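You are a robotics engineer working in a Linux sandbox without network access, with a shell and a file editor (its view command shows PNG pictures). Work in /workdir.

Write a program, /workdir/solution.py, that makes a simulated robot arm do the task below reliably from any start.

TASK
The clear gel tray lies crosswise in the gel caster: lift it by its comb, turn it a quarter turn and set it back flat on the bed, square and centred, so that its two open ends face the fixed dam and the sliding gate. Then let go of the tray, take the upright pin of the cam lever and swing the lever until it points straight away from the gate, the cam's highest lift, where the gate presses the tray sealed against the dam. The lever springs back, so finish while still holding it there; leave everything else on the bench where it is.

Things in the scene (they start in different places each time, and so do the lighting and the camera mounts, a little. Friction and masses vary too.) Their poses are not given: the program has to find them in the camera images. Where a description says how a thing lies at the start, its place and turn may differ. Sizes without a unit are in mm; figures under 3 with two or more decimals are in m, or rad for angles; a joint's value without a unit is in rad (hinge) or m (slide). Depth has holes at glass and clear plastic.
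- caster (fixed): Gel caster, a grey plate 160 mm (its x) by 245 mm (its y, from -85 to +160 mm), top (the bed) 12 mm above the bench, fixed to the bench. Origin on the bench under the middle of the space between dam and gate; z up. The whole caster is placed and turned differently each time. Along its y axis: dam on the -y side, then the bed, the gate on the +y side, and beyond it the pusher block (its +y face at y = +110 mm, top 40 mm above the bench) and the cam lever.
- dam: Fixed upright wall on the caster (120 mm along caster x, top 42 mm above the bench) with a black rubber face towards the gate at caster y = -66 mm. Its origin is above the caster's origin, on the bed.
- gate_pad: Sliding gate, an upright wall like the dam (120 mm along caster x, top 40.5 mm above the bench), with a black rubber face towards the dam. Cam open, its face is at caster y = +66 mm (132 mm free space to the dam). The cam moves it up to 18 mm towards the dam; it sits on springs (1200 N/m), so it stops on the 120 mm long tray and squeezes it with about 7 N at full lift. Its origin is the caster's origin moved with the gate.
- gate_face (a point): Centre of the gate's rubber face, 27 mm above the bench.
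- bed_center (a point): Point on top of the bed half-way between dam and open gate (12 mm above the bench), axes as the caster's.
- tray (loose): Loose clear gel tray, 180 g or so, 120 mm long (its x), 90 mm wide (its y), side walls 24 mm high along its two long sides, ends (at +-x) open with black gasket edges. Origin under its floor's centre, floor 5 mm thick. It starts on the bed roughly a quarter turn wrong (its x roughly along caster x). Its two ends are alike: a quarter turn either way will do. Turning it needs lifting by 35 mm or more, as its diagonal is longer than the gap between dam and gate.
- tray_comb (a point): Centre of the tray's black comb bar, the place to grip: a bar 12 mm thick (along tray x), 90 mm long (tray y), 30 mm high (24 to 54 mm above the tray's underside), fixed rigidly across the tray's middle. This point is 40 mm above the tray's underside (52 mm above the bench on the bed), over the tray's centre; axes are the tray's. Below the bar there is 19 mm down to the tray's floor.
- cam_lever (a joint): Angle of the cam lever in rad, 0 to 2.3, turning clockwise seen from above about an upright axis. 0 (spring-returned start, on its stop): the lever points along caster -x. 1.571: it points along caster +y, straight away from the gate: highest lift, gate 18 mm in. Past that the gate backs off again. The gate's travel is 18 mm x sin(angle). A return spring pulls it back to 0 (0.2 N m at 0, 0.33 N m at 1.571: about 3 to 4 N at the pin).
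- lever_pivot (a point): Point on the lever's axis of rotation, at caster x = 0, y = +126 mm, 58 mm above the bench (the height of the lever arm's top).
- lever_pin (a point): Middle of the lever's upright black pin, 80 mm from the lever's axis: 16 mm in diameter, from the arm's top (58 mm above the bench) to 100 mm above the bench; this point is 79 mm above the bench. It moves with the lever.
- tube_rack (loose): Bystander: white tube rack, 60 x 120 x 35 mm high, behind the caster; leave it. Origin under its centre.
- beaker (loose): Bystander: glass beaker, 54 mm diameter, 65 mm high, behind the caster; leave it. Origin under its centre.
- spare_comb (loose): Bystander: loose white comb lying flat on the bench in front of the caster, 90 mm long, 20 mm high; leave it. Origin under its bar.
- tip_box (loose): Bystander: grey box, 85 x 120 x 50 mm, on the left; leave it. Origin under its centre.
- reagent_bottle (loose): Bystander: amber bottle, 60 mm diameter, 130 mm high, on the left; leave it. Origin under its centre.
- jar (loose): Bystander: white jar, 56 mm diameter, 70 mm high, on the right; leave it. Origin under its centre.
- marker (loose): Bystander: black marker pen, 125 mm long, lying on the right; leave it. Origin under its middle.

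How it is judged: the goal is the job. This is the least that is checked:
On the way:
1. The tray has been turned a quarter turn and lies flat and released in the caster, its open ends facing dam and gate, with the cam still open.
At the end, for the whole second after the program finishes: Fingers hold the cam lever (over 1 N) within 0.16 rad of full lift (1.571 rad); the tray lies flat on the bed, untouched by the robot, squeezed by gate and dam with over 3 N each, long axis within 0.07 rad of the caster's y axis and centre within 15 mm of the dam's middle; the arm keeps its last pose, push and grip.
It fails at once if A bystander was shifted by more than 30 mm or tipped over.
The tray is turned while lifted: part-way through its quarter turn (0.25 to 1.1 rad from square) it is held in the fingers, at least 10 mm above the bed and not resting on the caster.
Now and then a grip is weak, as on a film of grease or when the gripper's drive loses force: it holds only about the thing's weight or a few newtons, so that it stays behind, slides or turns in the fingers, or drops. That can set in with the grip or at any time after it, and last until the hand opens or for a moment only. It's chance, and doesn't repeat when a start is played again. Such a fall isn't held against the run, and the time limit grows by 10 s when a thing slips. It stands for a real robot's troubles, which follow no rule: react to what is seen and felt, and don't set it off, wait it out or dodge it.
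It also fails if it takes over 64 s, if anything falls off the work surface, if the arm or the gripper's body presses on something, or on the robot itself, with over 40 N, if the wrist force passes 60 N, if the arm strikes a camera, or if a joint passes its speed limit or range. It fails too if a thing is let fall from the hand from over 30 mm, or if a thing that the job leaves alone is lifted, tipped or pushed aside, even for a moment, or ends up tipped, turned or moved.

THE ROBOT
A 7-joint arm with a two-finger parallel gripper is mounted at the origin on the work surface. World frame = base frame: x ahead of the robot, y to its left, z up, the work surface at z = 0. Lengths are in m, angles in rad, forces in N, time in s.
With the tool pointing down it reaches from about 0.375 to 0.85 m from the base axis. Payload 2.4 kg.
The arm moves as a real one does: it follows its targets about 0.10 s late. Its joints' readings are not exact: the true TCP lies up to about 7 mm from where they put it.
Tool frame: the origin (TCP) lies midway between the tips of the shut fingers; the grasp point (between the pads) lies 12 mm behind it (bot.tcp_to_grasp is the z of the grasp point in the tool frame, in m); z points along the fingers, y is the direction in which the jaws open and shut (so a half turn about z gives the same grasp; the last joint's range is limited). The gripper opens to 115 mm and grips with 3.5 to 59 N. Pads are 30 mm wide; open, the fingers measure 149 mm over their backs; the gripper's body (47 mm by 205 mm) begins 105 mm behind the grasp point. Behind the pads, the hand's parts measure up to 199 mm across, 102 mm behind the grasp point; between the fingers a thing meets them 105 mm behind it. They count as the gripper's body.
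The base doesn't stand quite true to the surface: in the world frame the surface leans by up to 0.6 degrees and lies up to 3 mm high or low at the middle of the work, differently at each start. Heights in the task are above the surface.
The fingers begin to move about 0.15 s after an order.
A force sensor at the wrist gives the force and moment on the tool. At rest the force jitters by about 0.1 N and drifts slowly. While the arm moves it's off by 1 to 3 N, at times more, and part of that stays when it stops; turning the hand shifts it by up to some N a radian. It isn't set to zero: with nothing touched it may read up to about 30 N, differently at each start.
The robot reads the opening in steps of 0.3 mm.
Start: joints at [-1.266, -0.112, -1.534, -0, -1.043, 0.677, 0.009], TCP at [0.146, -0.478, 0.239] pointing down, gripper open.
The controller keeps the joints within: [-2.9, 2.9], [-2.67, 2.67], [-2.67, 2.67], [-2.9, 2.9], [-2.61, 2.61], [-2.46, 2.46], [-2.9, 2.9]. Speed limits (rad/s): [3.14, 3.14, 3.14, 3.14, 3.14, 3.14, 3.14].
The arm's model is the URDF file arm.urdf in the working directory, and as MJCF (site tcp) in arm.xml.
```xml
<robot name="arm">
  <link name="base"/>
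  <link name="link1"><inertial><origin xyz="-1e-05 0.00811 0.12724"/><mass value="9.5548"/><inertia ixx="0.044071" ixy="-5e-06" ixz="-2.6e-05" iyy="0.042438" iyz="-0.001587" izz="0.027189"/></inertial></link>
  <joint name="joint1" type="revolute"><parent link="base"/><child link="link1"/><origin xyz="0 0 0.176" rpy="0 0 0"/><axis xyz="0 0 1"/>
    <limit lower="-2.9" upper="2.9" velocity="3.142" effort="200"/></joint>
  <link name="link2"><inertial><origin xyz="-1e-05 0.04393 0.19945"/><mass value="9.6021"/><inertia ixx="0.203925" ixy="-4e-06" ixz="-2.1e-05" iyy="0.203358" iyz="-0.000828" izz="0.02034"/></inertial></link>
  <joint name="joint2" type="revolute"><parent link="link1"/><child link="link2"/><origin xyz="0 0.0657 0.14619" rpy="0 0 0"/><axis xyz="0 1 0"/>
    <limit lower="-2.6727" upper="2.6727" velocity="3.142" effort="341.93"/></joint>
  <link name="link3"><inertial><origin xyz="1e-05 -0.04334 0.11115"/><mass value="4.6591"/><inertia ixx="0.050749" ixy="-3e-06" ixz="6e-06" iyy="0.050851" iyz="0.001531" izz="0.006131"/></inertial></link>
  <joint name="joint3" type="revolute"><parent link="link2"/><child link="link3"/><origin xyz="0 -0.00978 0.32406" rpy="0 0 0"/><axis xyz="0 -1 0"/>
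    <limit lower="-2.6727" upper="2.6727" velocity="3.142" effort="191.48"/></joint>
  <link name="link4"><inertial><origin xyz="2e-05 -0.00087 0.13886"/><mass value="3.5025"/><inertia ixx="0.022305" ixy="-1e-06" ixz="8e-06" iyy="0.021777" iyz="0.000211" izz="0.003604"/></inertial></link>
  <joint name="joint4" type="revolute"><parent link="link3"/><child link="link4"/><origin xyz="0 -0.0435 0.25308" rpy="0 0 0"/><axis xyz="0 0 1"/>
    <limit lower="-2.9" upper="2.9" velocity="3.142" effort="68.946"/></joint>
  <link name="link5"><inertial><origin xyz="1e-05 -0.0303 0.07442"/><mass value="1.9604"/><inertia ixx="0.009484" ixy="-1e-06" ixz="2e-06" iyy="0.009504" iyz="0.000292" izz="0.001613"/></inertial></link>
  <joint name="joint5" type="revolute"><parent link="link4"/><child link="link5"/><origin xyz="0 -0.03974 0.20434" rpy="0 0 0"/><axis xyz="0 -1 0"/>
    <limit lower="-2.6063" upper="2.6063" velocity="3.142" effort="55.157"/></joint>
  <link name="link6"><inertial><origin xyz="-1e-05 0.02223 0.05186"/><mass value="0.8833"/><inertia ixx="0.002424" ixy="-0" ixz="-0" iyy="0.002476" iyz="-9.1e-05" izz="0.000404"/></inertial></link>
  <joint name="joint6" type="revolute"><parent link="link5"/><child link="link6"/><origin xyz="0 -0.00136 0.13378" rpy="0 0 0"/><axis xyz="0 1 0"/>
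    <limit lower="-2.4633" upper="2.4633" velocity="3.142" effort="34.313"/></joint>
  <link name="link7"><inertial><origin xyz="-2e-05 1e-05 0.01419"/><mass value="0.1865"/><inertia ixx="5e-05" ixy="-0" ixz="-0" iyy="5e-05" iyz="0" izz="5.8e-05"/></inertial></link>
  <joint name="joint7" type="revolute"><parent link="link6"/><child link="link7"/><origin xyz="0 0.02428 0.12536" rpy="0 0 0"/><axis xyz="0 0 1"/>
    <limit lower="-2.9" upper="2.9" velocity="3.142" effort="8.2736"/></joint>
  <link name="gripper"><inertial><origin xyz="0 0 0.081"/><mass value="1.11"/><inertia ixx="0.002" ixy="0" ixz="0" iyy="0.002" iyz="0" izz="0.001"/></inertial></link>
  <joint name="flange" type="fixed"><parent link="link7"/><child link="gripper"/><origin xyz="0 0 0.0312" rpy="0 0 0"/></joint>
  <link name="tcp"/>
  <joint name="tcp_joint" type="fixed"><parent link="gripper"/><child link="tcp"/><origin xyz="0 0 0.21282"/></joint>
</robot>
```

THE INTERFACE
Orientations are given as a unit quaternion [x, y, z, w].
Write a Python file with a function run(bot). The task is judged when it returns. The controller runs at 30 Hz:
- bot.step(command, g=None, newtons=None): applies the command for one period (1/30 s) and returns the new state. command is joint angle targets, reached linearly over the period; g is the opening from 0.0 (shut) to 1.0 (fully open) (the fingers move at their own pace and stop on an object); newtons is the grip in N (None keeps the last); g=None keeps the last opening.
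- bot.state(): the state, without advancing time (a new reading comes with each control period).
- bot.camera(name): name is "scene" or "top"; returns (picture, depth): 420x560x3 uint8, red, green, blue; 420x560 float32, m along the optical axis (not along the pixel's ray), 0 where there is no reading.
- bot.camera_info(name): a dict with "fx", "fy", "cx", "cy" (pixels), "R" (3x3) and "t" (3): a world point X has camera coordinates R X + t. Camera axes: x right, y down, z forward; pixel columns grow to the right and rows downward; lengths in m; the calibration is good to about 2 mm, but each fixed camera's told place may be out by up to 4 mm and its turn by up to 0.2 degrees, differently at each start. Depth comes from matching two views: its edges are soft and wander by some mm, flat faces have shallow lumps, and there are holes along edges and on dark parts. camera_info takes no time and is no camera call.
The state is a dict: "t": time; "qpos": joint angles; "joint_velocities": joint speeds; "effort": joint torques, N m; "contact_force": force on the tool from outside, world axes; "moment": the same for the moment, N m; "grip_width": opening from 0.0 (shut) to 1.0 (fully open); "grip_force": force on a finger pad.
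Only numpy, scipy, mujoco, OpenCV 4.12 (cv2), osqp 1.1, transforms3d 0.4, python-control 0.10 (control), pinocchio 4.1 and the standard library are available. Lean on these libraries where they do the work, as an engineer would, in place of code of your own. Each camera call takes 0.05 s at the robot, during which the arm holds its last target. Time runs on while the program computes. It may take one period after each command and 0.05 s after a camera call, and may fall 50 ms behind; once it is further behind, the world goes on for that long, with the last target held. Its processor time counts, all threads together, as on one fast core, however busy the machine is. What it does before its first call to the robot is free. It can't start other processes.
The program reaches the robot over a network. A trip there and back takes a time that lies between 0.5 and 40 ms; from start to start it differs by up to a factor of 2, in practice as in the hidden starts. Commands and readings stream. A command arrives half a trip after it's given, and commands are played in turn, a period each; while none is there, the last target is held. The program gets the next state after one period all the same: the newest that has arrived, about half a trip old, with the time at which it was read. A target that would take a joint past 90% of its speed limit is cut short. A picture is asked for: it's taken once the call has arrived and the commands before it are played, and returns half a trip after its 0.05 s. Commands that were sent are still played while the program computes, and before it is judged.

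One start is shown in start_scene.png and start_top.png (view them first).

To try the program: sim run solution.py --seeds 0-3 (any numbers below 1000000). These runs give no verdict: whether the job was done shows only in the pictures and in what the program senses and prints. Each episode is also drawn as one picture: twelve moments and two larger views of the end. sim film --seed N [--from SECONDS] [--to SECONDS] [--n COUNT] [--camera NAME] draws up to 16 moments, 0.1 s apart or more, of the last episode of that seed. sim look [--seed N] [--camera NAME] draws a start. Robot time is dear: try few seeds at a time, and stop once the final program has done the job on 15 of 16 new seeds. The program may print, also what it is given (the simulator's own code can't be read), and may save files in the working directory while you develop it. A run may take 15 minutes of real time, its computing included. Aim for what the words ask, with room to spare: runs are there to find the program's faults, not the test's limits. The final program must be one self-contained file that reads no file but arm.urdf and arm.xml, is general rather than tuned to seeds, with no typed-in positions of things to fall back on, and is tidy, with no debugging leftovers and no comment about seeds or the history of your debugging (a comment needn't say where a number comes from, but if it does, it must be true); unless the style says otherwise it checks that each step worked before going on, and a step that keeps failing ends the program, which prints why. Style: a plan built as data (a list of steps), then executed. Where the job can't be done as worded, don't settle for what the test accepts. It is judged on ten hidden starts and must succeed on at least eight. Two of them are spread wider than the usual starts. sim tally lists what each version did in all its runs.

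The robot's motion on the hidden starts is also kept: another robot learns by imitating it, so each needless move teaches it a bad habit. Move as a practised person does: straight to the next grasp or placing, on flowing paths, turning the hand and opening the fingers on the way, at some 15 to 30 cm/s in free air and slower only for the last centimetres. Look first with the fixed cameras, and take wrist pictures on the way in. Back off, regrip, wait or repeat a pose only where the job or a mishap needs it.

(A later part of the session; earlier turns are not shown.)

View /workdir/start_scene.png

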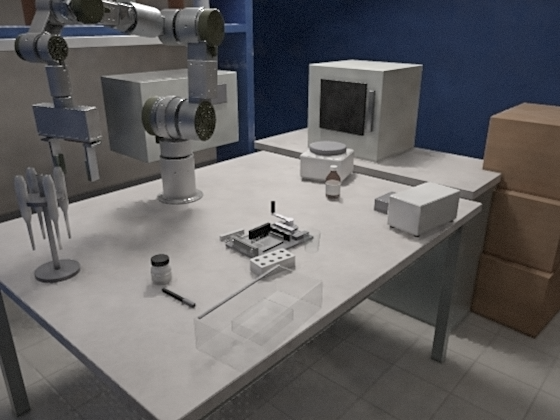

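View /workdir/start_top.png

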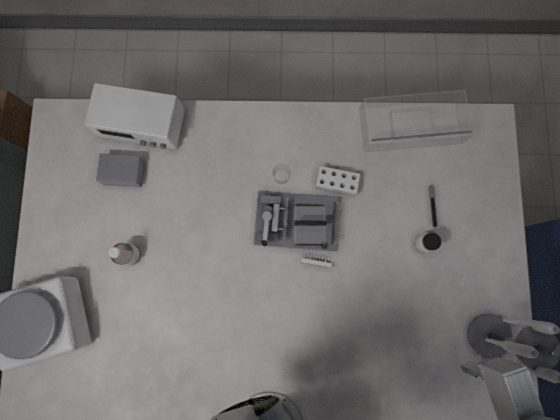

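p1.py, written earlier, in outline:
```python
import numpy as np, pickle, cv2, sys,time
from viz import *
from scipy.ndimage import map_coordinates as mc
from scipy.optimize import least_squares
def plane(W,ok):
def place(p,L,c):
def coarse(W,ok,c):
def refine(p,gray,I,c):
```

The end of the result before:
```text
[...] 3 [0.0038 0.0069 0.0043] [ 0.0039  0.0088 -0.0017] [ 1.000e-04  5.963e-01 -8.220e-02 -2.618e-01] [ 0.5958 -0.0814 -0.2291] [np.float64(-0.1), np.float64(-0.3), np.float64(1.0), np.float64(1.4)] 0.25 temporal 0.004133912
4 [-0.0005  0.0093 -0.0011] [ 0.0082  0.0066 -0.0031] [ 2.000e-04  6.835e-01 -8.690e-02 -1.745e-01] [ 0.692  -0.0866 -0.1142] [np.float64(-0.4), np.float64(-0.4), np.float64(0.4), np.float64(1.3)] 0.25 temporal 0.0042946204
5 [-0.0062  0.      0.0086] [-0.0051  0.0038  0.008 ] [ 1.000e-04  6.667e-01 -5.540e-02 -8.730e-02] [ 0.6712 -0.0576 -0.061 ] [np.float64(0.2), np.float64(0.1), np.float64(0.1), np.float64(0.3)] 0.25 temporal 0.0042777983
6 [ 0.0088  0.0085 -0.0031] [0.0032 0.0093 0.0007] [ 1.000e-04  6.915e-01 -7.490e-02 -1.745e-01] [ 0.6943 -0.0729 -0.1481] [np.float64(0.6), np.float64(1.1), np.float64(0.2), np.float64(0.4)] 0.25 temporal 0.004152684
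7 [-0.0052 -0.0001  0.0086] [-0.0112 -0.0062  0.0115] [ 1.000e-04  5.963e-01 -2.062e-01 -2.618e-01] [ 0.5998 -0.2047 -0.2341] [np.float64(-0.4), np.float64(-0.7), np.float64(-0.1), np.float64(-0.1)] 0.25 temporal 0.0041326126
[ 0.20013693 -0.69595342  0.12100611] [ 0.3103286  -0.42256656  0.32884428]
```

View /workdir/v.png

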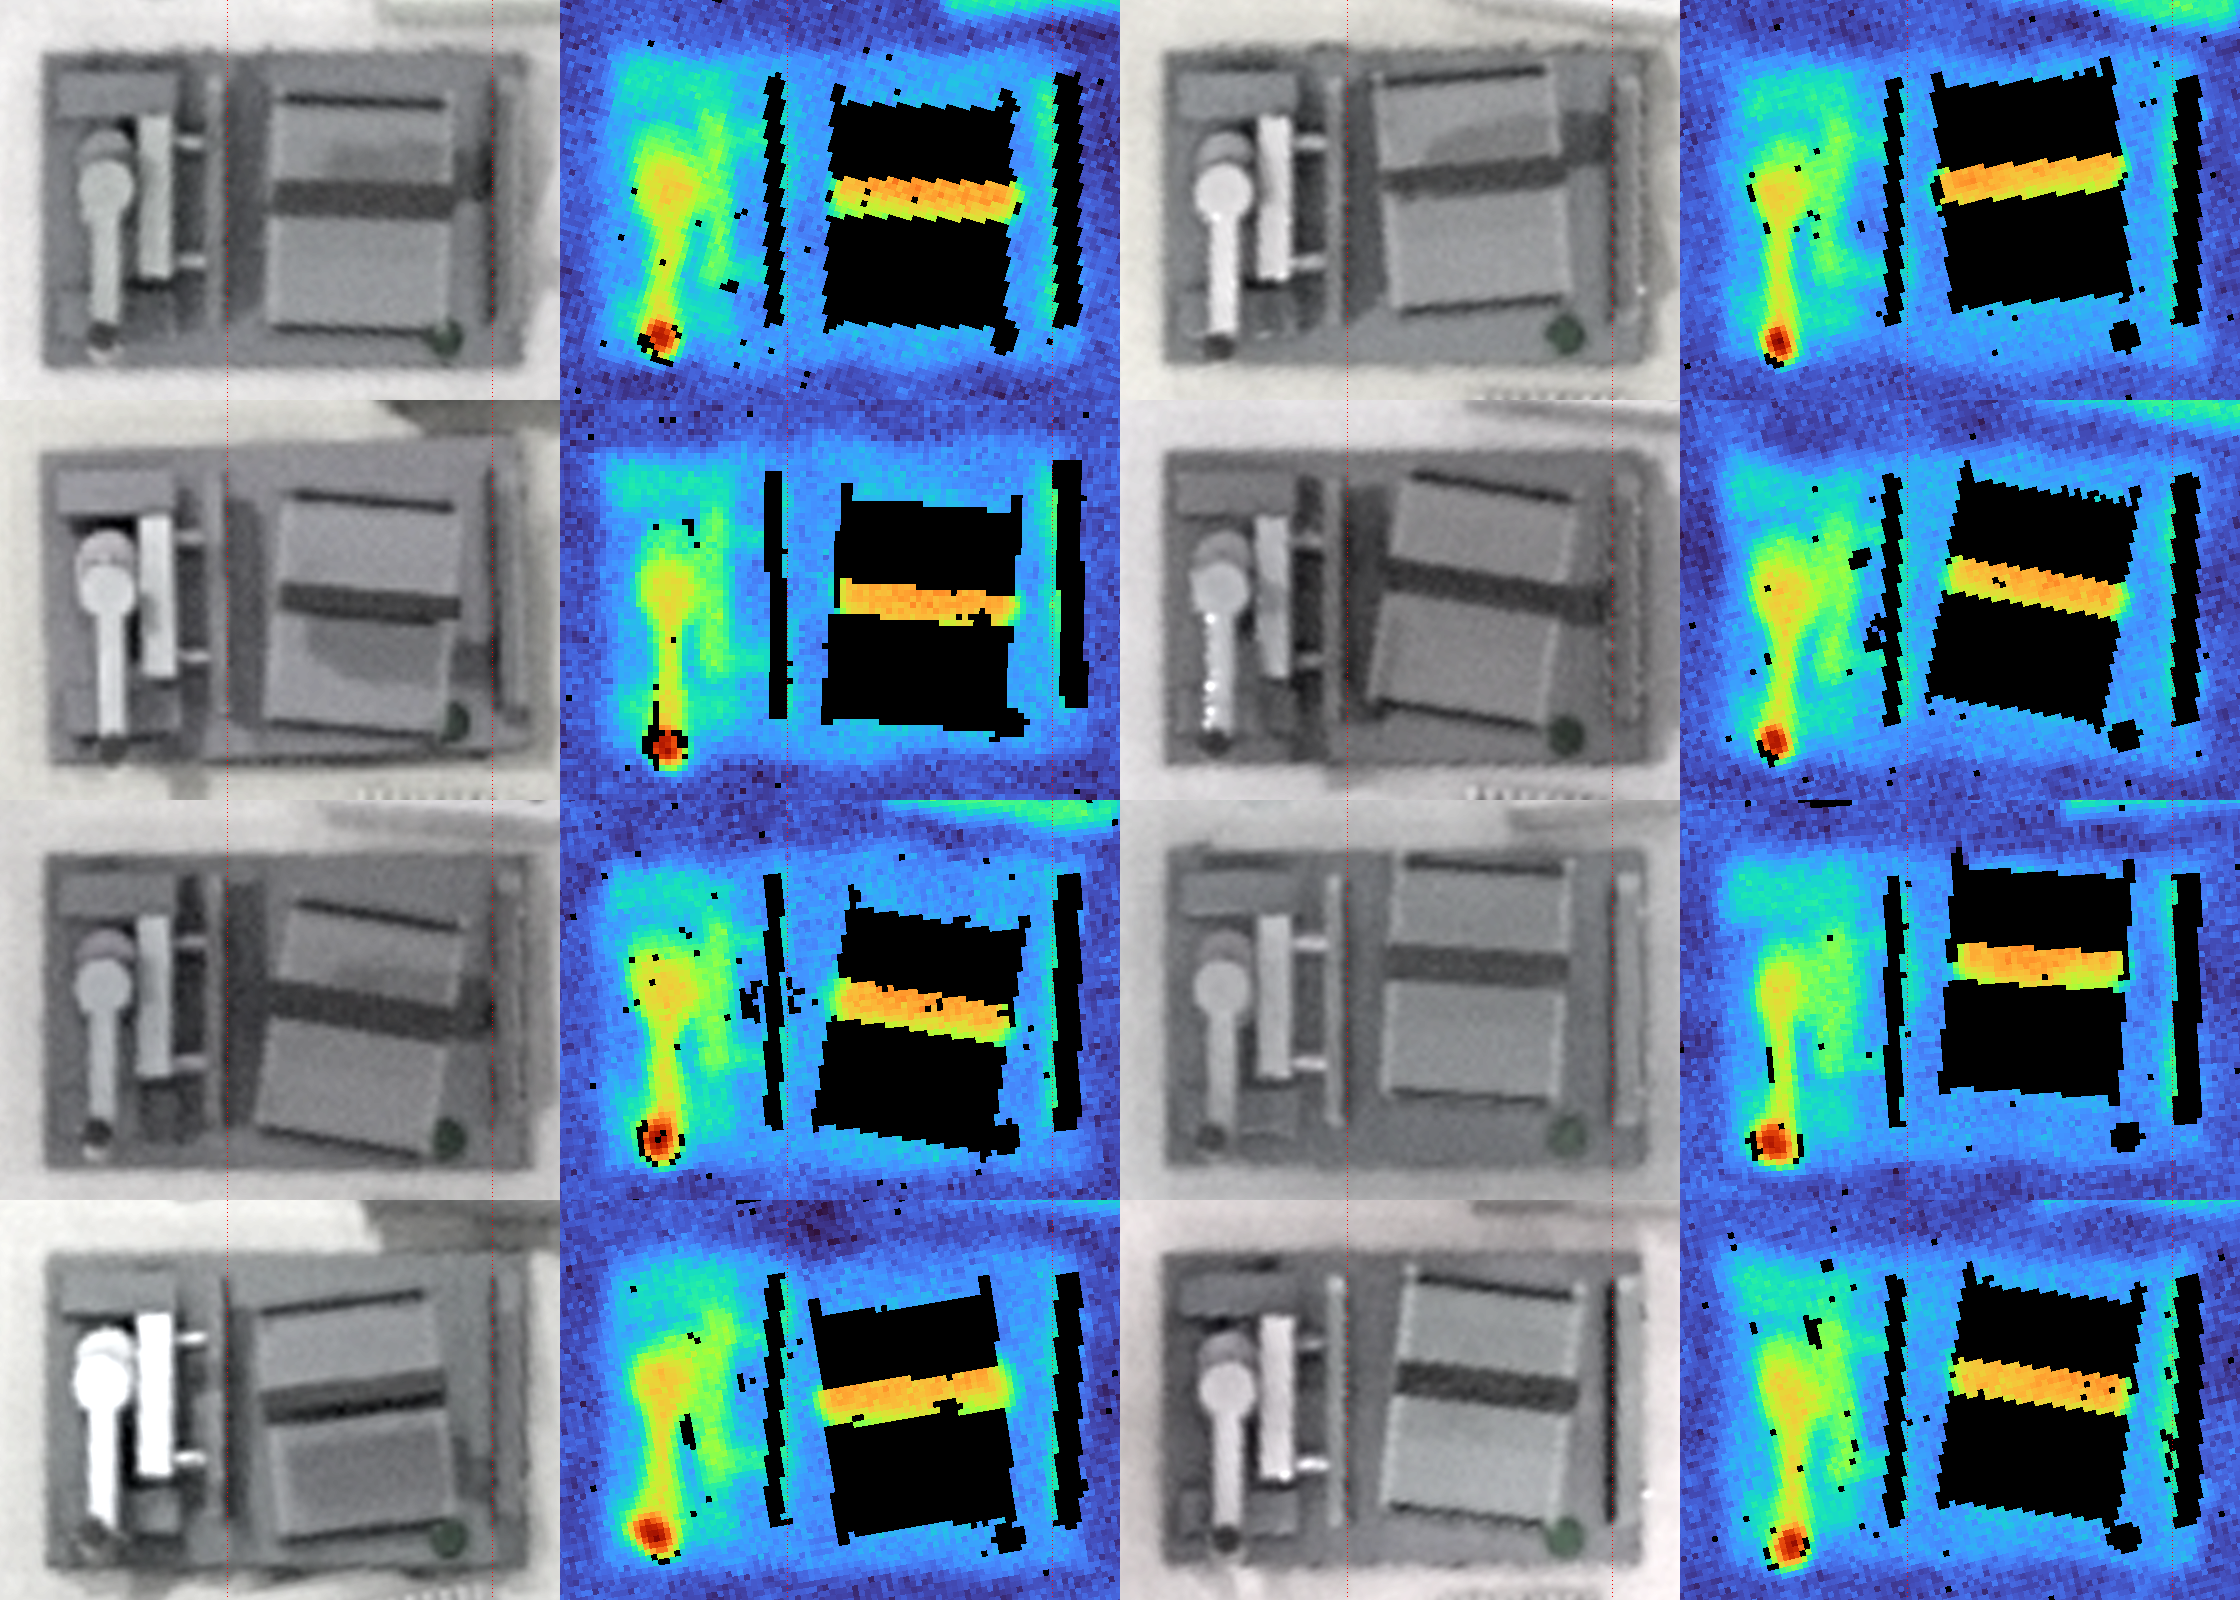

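```bash
cd /workdir; cat > p2.py <<'E'
from p1 import *
from scipy.special import expit
import itertools
def box(x,y,z):return np.array(list(itertools.product(x,y,z)),float)
def sd(X,I,px):
    uv=proj(X,I);h=uv[cv2.convexHull(uv.astype(np.float32),returnPoints=False)[:,0]]
    e=np.roll(h,-1,0)-h;n=np.c_[e[:,1],-e[:,0]];n/=np.linalg.norm(n,axis=1)[:,None]+1e-9
    return (px@n.T-(n*h).sum(1)).max(1)
def walls(g):
    yi,yd,yg,ld,lg=g
    return [np.r_[box((-ld,ld),(-yi,-yd),(.042,)),box((-ld,ld),(-yd,),(.012,))],np.r_[box((-lg,lg),(yi,yg),(.0405,)),box((-lg,lg),(yg,),(.012,))]]
def traysd(q,g,I,px,c):
    lf,lw,w,t,cl,ct=g;Z=np.array([0,0,.012])
    s=[sd(place(q,b+Z,c),I,px) for b in(box((-lf,lf),(-w,w),(.005,)),box((-lw,lw),(w-t,w),(0,.024)),box((-lw,lw),(-w,t-w),(0,.024)))]
    return np.maximum(np.min(s,0),-sd(place(q,box((-ct,ct),(-cl,cl),(.024,.054))+Z,c),I,px))
ps=pickle.load(open('ps.pkl','rb'));D=[]
for n in range(8):
    d=pickle.load(open(f'data/{n}.pkl','rb'));I=d['top_info'];im,dep=d['top'][0];p,c=ps[n]
    px=np.mgrid[:420,:560][::-1].reshape(2,-1).T.astype(float)
    m=np.min([sd(place(p,b,c),I,px) for b in walls([.069,.081,.077,.06,.06])],0)<3
    W=cloud(dep,I);h=W[...,2]-(W[...,0]*c[0]+W[...,1]*c[1]+c[2])
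    k=(dep>0)&(h>.055)&(np.hypot(W[...,0]-p[0],W[...,1]-p[1])<.08);P=W[k][:,:2];ax=np.linalg.svd(P-P.mean(0),full_matrices=False)[2][1]
    q=np.array([*P.mean(0),np.arctan(ax[1]/ax[0])])
    m2=(traysd(q,[.058,.06,.045,.004,.045,.006],I,px,c)<3)&~m
    D.append((I,c,p,px[m],(dep==0).ravel()[m],q,px[m2],(dep==0).ravel()[m2],im,dep))
def f(x):
    return np.concatenate([expit(-np.min([sd(place(x[5+3*i:8+3*i],b,d[1]),d[0],d[3]) for b in walls(x[:5])],0)/.3)-d[4] for i,d in enumerate(D)])
r=least_squares(f,np.r_[.069,.081,.077,.06,.06,np.ravel([d[2] for d in D])],x_scale=.001,loss='soft_l1',f_scale=.3)
print(r.x[:5],(abs(r.fun)>.5).mean());P=r.x[5:].reshape(8,3);print(((P-[d[2] for d in D])*1e3).round(1))
def f(x):
    return np.concatenate([expit(-traysd(x[6+3*i:9+3*i],x[:6],d[0],d[6],d[1])/.3)-d[7] for i,d in enumerate(D)])
r2=least_squares(f,np.r_[.058,.06,.045,.004,.045,.006,np.ravel([d[5] for d in D])],x_scale=.001,loss='soft_l1',f_scale=.3)
print(r2.x[:6],(abs(r2.fun)>.5).mean());Q=r2.x[6:].reshape(8,3);print(((Q-[d[5] for d in D])*1e3).round(1));print(((Q-P)*1e3).round(1))
pickle.dump((P,Q,[d[1] for d in D]),open('pq.pkl','wb'))
out=[]
for poses,zz in((P,.04),(Q,.02)):
    A=0;B=0
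    for d,p in zip(D,poses):
        g=np.mgrid[.1:-.1:-.00033,.18:-.1:-.00033]
        uv=proj(place(p,np.dstack([g[0],g[1],g[0]*0+zz]),d[1]),d[0]).astype(np.float32)
        A=A+cv2.remap(d[8].mean(2).astype(np.float32),uv,None,cv2.INTER_CUBIC)/8*1.8;B=B+cv2.remap((d[9]>0).astype(np.float32),uv,None,0)/8*255
    for a in(A,B):
        for y in(-.066,.066,.126):a[::6,int((.18-y)/.00033)]=255
        a[303,::6]=255
    out.append(np.hstack([A,B]))
cv2.imwrite('v.png',np.vstack(out))
E
python p2.py
```

View /workdir/v.png

```text
[0.06761158 0.07993319 0.0756431  0.0607617  0.06050093] 0.01965156794425087
[[-1.1  1.3 -2.4]
 [-0.9  1.8 -1.3]
 [ 4.8  0.5 31.5]
 [-0.3  2.2 -0.1]
 [-1.6  1.4 -2.9]
 [-0.8  1.1  2.2]
 [-1.2  0.7 -0.4]
 [-1.2  1.6 -2.3]]
[0.05582889 0.05937351 0.04491609 0.00473824 0.04569091 0.00575793] 0.020699447018382902
[[ -0.4   4.4  46.8]
 [ -0.1  -4.7 -48.4]
 [  1.4  -2.9 -12.4]
 [  2.6   2.7  26.6]
 [  1.6  -0.7 -35.1]
 [  1.   -0.4 -48. ]
 [  0.7  -0.4  -8.4]
 [  1.1  -3.   27. ]]
[[-3.500e+00 -1.900e+00 -3.090e+01]
 [ 8.900e+00  7.000e-01  8.490e+01]
 [-1.010e+01 -1.600e+00 -1.159e+02]
 [ 3.600e+00  1.000e+00 -1.596e+02]
 [-9.500e+00 -1.000e-01 -1.616e+02]
 [ 1.290e+01  3.000e-01 -6.280e+01]
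 [-2.800e+00  3.400e+00  1.136e+02]
 [ 3.300e+00 -2.300e+00 -1.175e+02]]
[ WARN:0@21.026] global loadsave.cpp:1063 imwrite_ Unsupported depth image for selected encoder is fallbacked to CV_8U.
```

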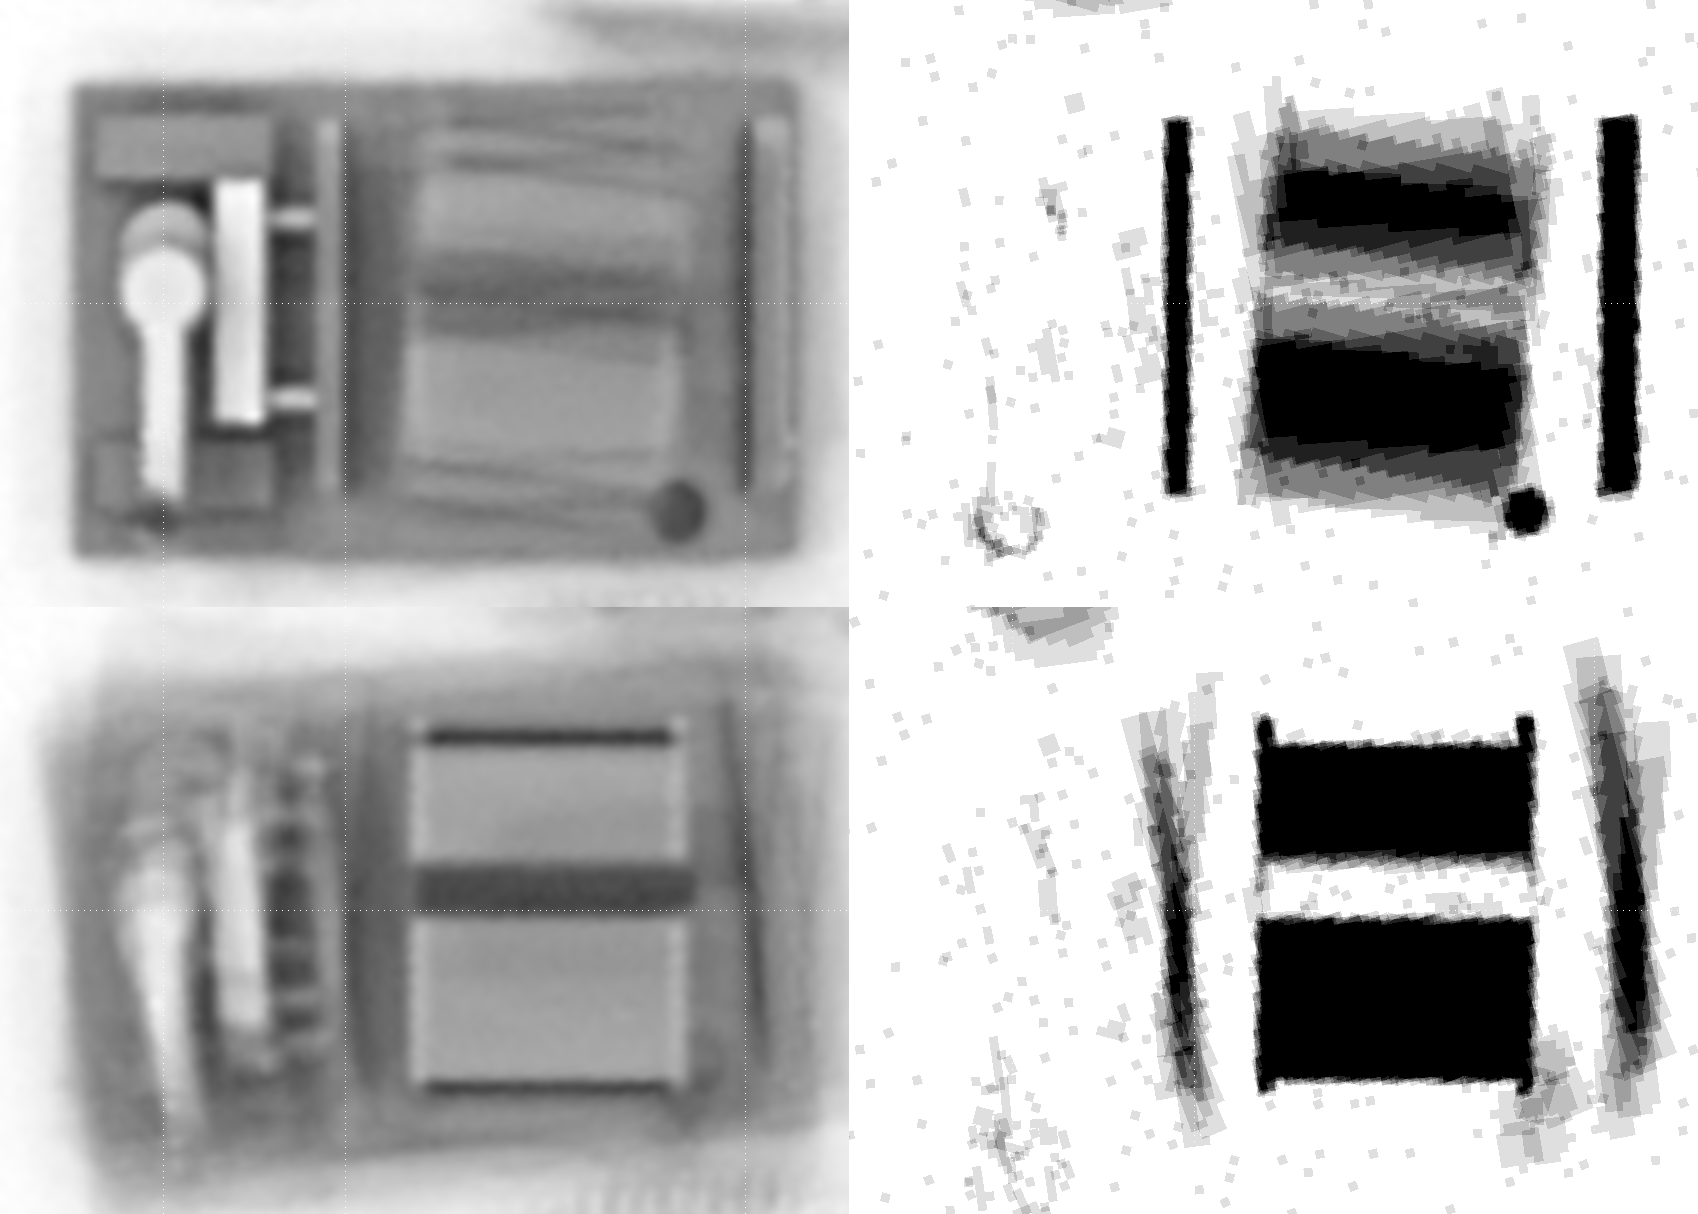

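```bash
cd /workdir; mkdir -p log; cat > exp1.py <<'E'
import numpy as np, pickle, cv2, itertools, mujoco, time, os
from scipy.special import expit
from scipy.optimize import least_squares
from scipy.spatial.transform import Rotation as Rot
E
sed -n '/^def cloud/,/^if __name/p' viz.py | head -n -1 >> exp1.py
sed -n '/^def plane/,/^def refine/p' p1.py | head -n -1 >> exp1.py
sed -n '/^def box/,/^ps=/p' p2.py | head -n -1 >> exp1.py
cat >> exp1.py <<'E'
M=mujoco.MjModel.from_xml_path('arm.xml');D=mujoco.MjData(M)
def fk(q):
    D.qpos[:]=q;mujoco.mj_kinematics(M,D);mujoco.mj_comPos(M,D);return D.site_xpos[0].copy(),D.site_xmat[0].reshape(3,3).copy()
def ik(q,v):
    R=Rot.from_euler('z',v[3]).as_matrix()@np.diag([-1,1,-1.]);q=q.copy();J=np.zeros((6,7))
    for _ in range(4):
        p,r=fk(q);mujoco.mj_jacSite(M,D,J[:3],J[3:],0)
        e=np.r_[v[:3]-p,Rot.from_matrix(R@r.T).as_rotvec()];q+=J.T@np.linalg.solve(J@J.T+1e-6*np.eye(6),e)
    return q
def run(bot):
    L=[];pics={}
    I=bot.camera_info('top');im,dep=bot.camera('top');pics['start']=(bot.state(),(im,dep),bot.camera('scene'))
    W=cloud(dep,I);c=plane(W,dep>0);p=np.array(coarse(W,dep>0,c)[1:])
    px=np.mgrid[:420,:560][::-1].reshape(2,-1).T.astype(float);hole=(dep==0).ravel()
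    u=proj(place(p,[0,0,0],c),I);k=np.linalg.norm(px-u,axis=1)<48;px=px[k];hole=hole[k]
    h=W[...,2]-(W[...,0]*c[0]+W[...,1]*c[1]+c[2])
    k=(dep>0)&(h>.055)&(np.hypot(W[...,0]-p[0],W[...,1]-p[1])<.08);P=W[k][:,:2];ax=np.linalg.svd(P-P.mean(0),full_matrices=False)[2][1]
    x=np.r_[p,P.mean(0),np.arctan(ax[1]/ax[0])]
    def f(x,s):
        a=np.min([sd(place(x[:3],b,c),I,px) for b in walls([.0676,.08,.0756,.0605,.0605])]+[traysd(x[3:],[.056,.0595,.045,.005,.0455,.006],I,px,c)],0)
        return expit(-a/s)-hole
    for s in(1.2,.3):x=least_squares(f,x,args=(s,),x_scale=[.001,.001,.01]*2,max_nfev=12).x
    p,tr=x[:3],x[3:];print(x,bot.state()['t'])
    q=bot.state()['qpos'].copy();p0,R0=fk(q);v=np.r_[p0,np.arctan2(-R0[0,1],R0[1,1])];print(v,R0.round(3))
    def step(vv,tag,g=None,n=None):
        nonlocal q,v
        v=vv;q=ik(q,v);s=bot.step(q,g,n);L.append((tag,v.copy(),q.copy(),s));return s
    def mv(to,T,tag,g=None,n=None):
        a=v.copy();N=int(T*30)
        for i in range(1,N+1):
            s=i/N;s=s**3*(10-15*s+6*s*s);step(a+(np.array(to)-a)*s,tag,g,n)
    def pic(t):
        mv(v,.4,'hold');pics[t]=(bot.state(),bot.camera('top'),bot.camera('scene'))
    y0=tr[2]-np.pi/2
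    mv([*place(tr,[0,0,.11],c),y0],3.5,'go',.4);pic('above')
    mv([*place(tr,[0,0,.042],c),y0],1.2,'down');pic('down')
    mv(v,1,'close',0,25);pic('closed')
    mv(v+[0,0,.048,0],1,'lift');pic('lifted')
    mv([*place(p,[0,0,.09],c),p[2]],1.5,'turn');pic('turned')
    f0=L[-1][3]['contact_force'][2];hit=False
    while v[2]>place(p,[0,0,.038],c)[2]:
        s=step(v-[0,0,.0005,0],'lower')
        if s['contact_force'][2]-f0>4:break
    print('stopped at',v[2]-place(p,[0,0,.042],c)[2]);pic('set')
    if v[2]-place(p,[0,0,.042],c)[2]<.01:
        mv(v,.6,'open',.4);mv(v+[0,0,.08,0],1,'up');pic('up')
        mv([*place(p,[-.08,.126,.12],c),p[2]],1.2,'topin');mv([*place(p,[-.08,.126,.075],c),p[2]],1,'pindown');pic('pin')
        mv(v,1,'closepin',0,12);pic('pinclosed')
        for i in range(1,91):
            s=i/90;a=s**3*(10-15*s+6*s*s)*np.pi/2
            step(np.r_[place(p,[-.08*np.cos(a),.126+.08*np.sin(a),.075],c),p[2]-a],'swing')
        pic('end')
    pickle.dump(dict(L=L,pics=pics,x=x,c=c,top=I,scene=bot.camera_info('scene')),open('log/e%d.pkl'%(abs(x[0]*1000)),'wb'))
E
sim run exp1.py --seeds 0-2; ls log pics
```

```text
seed 0: ran (15.62 s, 0.63 s of it while the program computed)
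  peaks (forces smoothed over 0.04 s; joint_speed as a share of its limit): {'wrist_N': 10.29, 'joint_speed': 0.59}
  printed:
    [ 0.56342621 -0.13728539 -0.27324237  0.57240903 -0.13656856 -0.18735071] 0.8
    [ 0.1459147  -0.47640594  0.23550071 -1.27474864] [[-0.292  0.956 -0.001]
     [ 0.956  0.292  0.008]
     [ 0.008  0.001 -1.   ]]
    stopped at 0.02099999999999997
seed 1: ran (14.96 s, 0.68 s of it while the program computed)
  peaks (forces smoothed over 0.04 s; joint_speed as a share of its limit): {'wrist_N': 7.01, 'joint_speed': 0.63}
  printed:
    [ 0.66976231 -0.03881359  0.27028601  0.66628878 -0.04075158  0.23848317] 0.775
    [ 0.14451865 -0.47223361  0.22973483 -1.27488341] [[-0.292  0.957 -0.004]
     [ 0.956  0.292  0.018]
     [ 0.019  0.001 -1.   ]]
    stopped at 0.0295
seed 2: ran (15.85 s, 0.69 s of it while the program computed)
  peaks (forces smoothed over 0.04 s; joint_speed as a share of its limit): {'wrist_N': 10.4, 'joint_speed': 0.68}
  printed:
    [ 0.59550214 -0.07916819 -0.22880722  0.59902361 -0.07822235 -0.38871609] 0.8583
    [ 0.14592282 -0.47640255  0.23549571 -1.27474527] [[-0.292  0.956 -0.001]
     [ 0.956  0.292  0.008]
     [ 0.008  0.001 -1.   ]]
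    stopped at 0.01849999999999996
seed 0 drawn, picture: /workdir/pics/film_11_0.png
seed 1 drawn, picture: /workdir/pics/film_11_1.png
seed 2 drawn, picture: /workdir/pics/film_11_2.png
3 run
log:
e563.pkl
e595.pkl
e669.pkl

pics:
film_11_0.png
film_11_1.png
film_11_2.png
```

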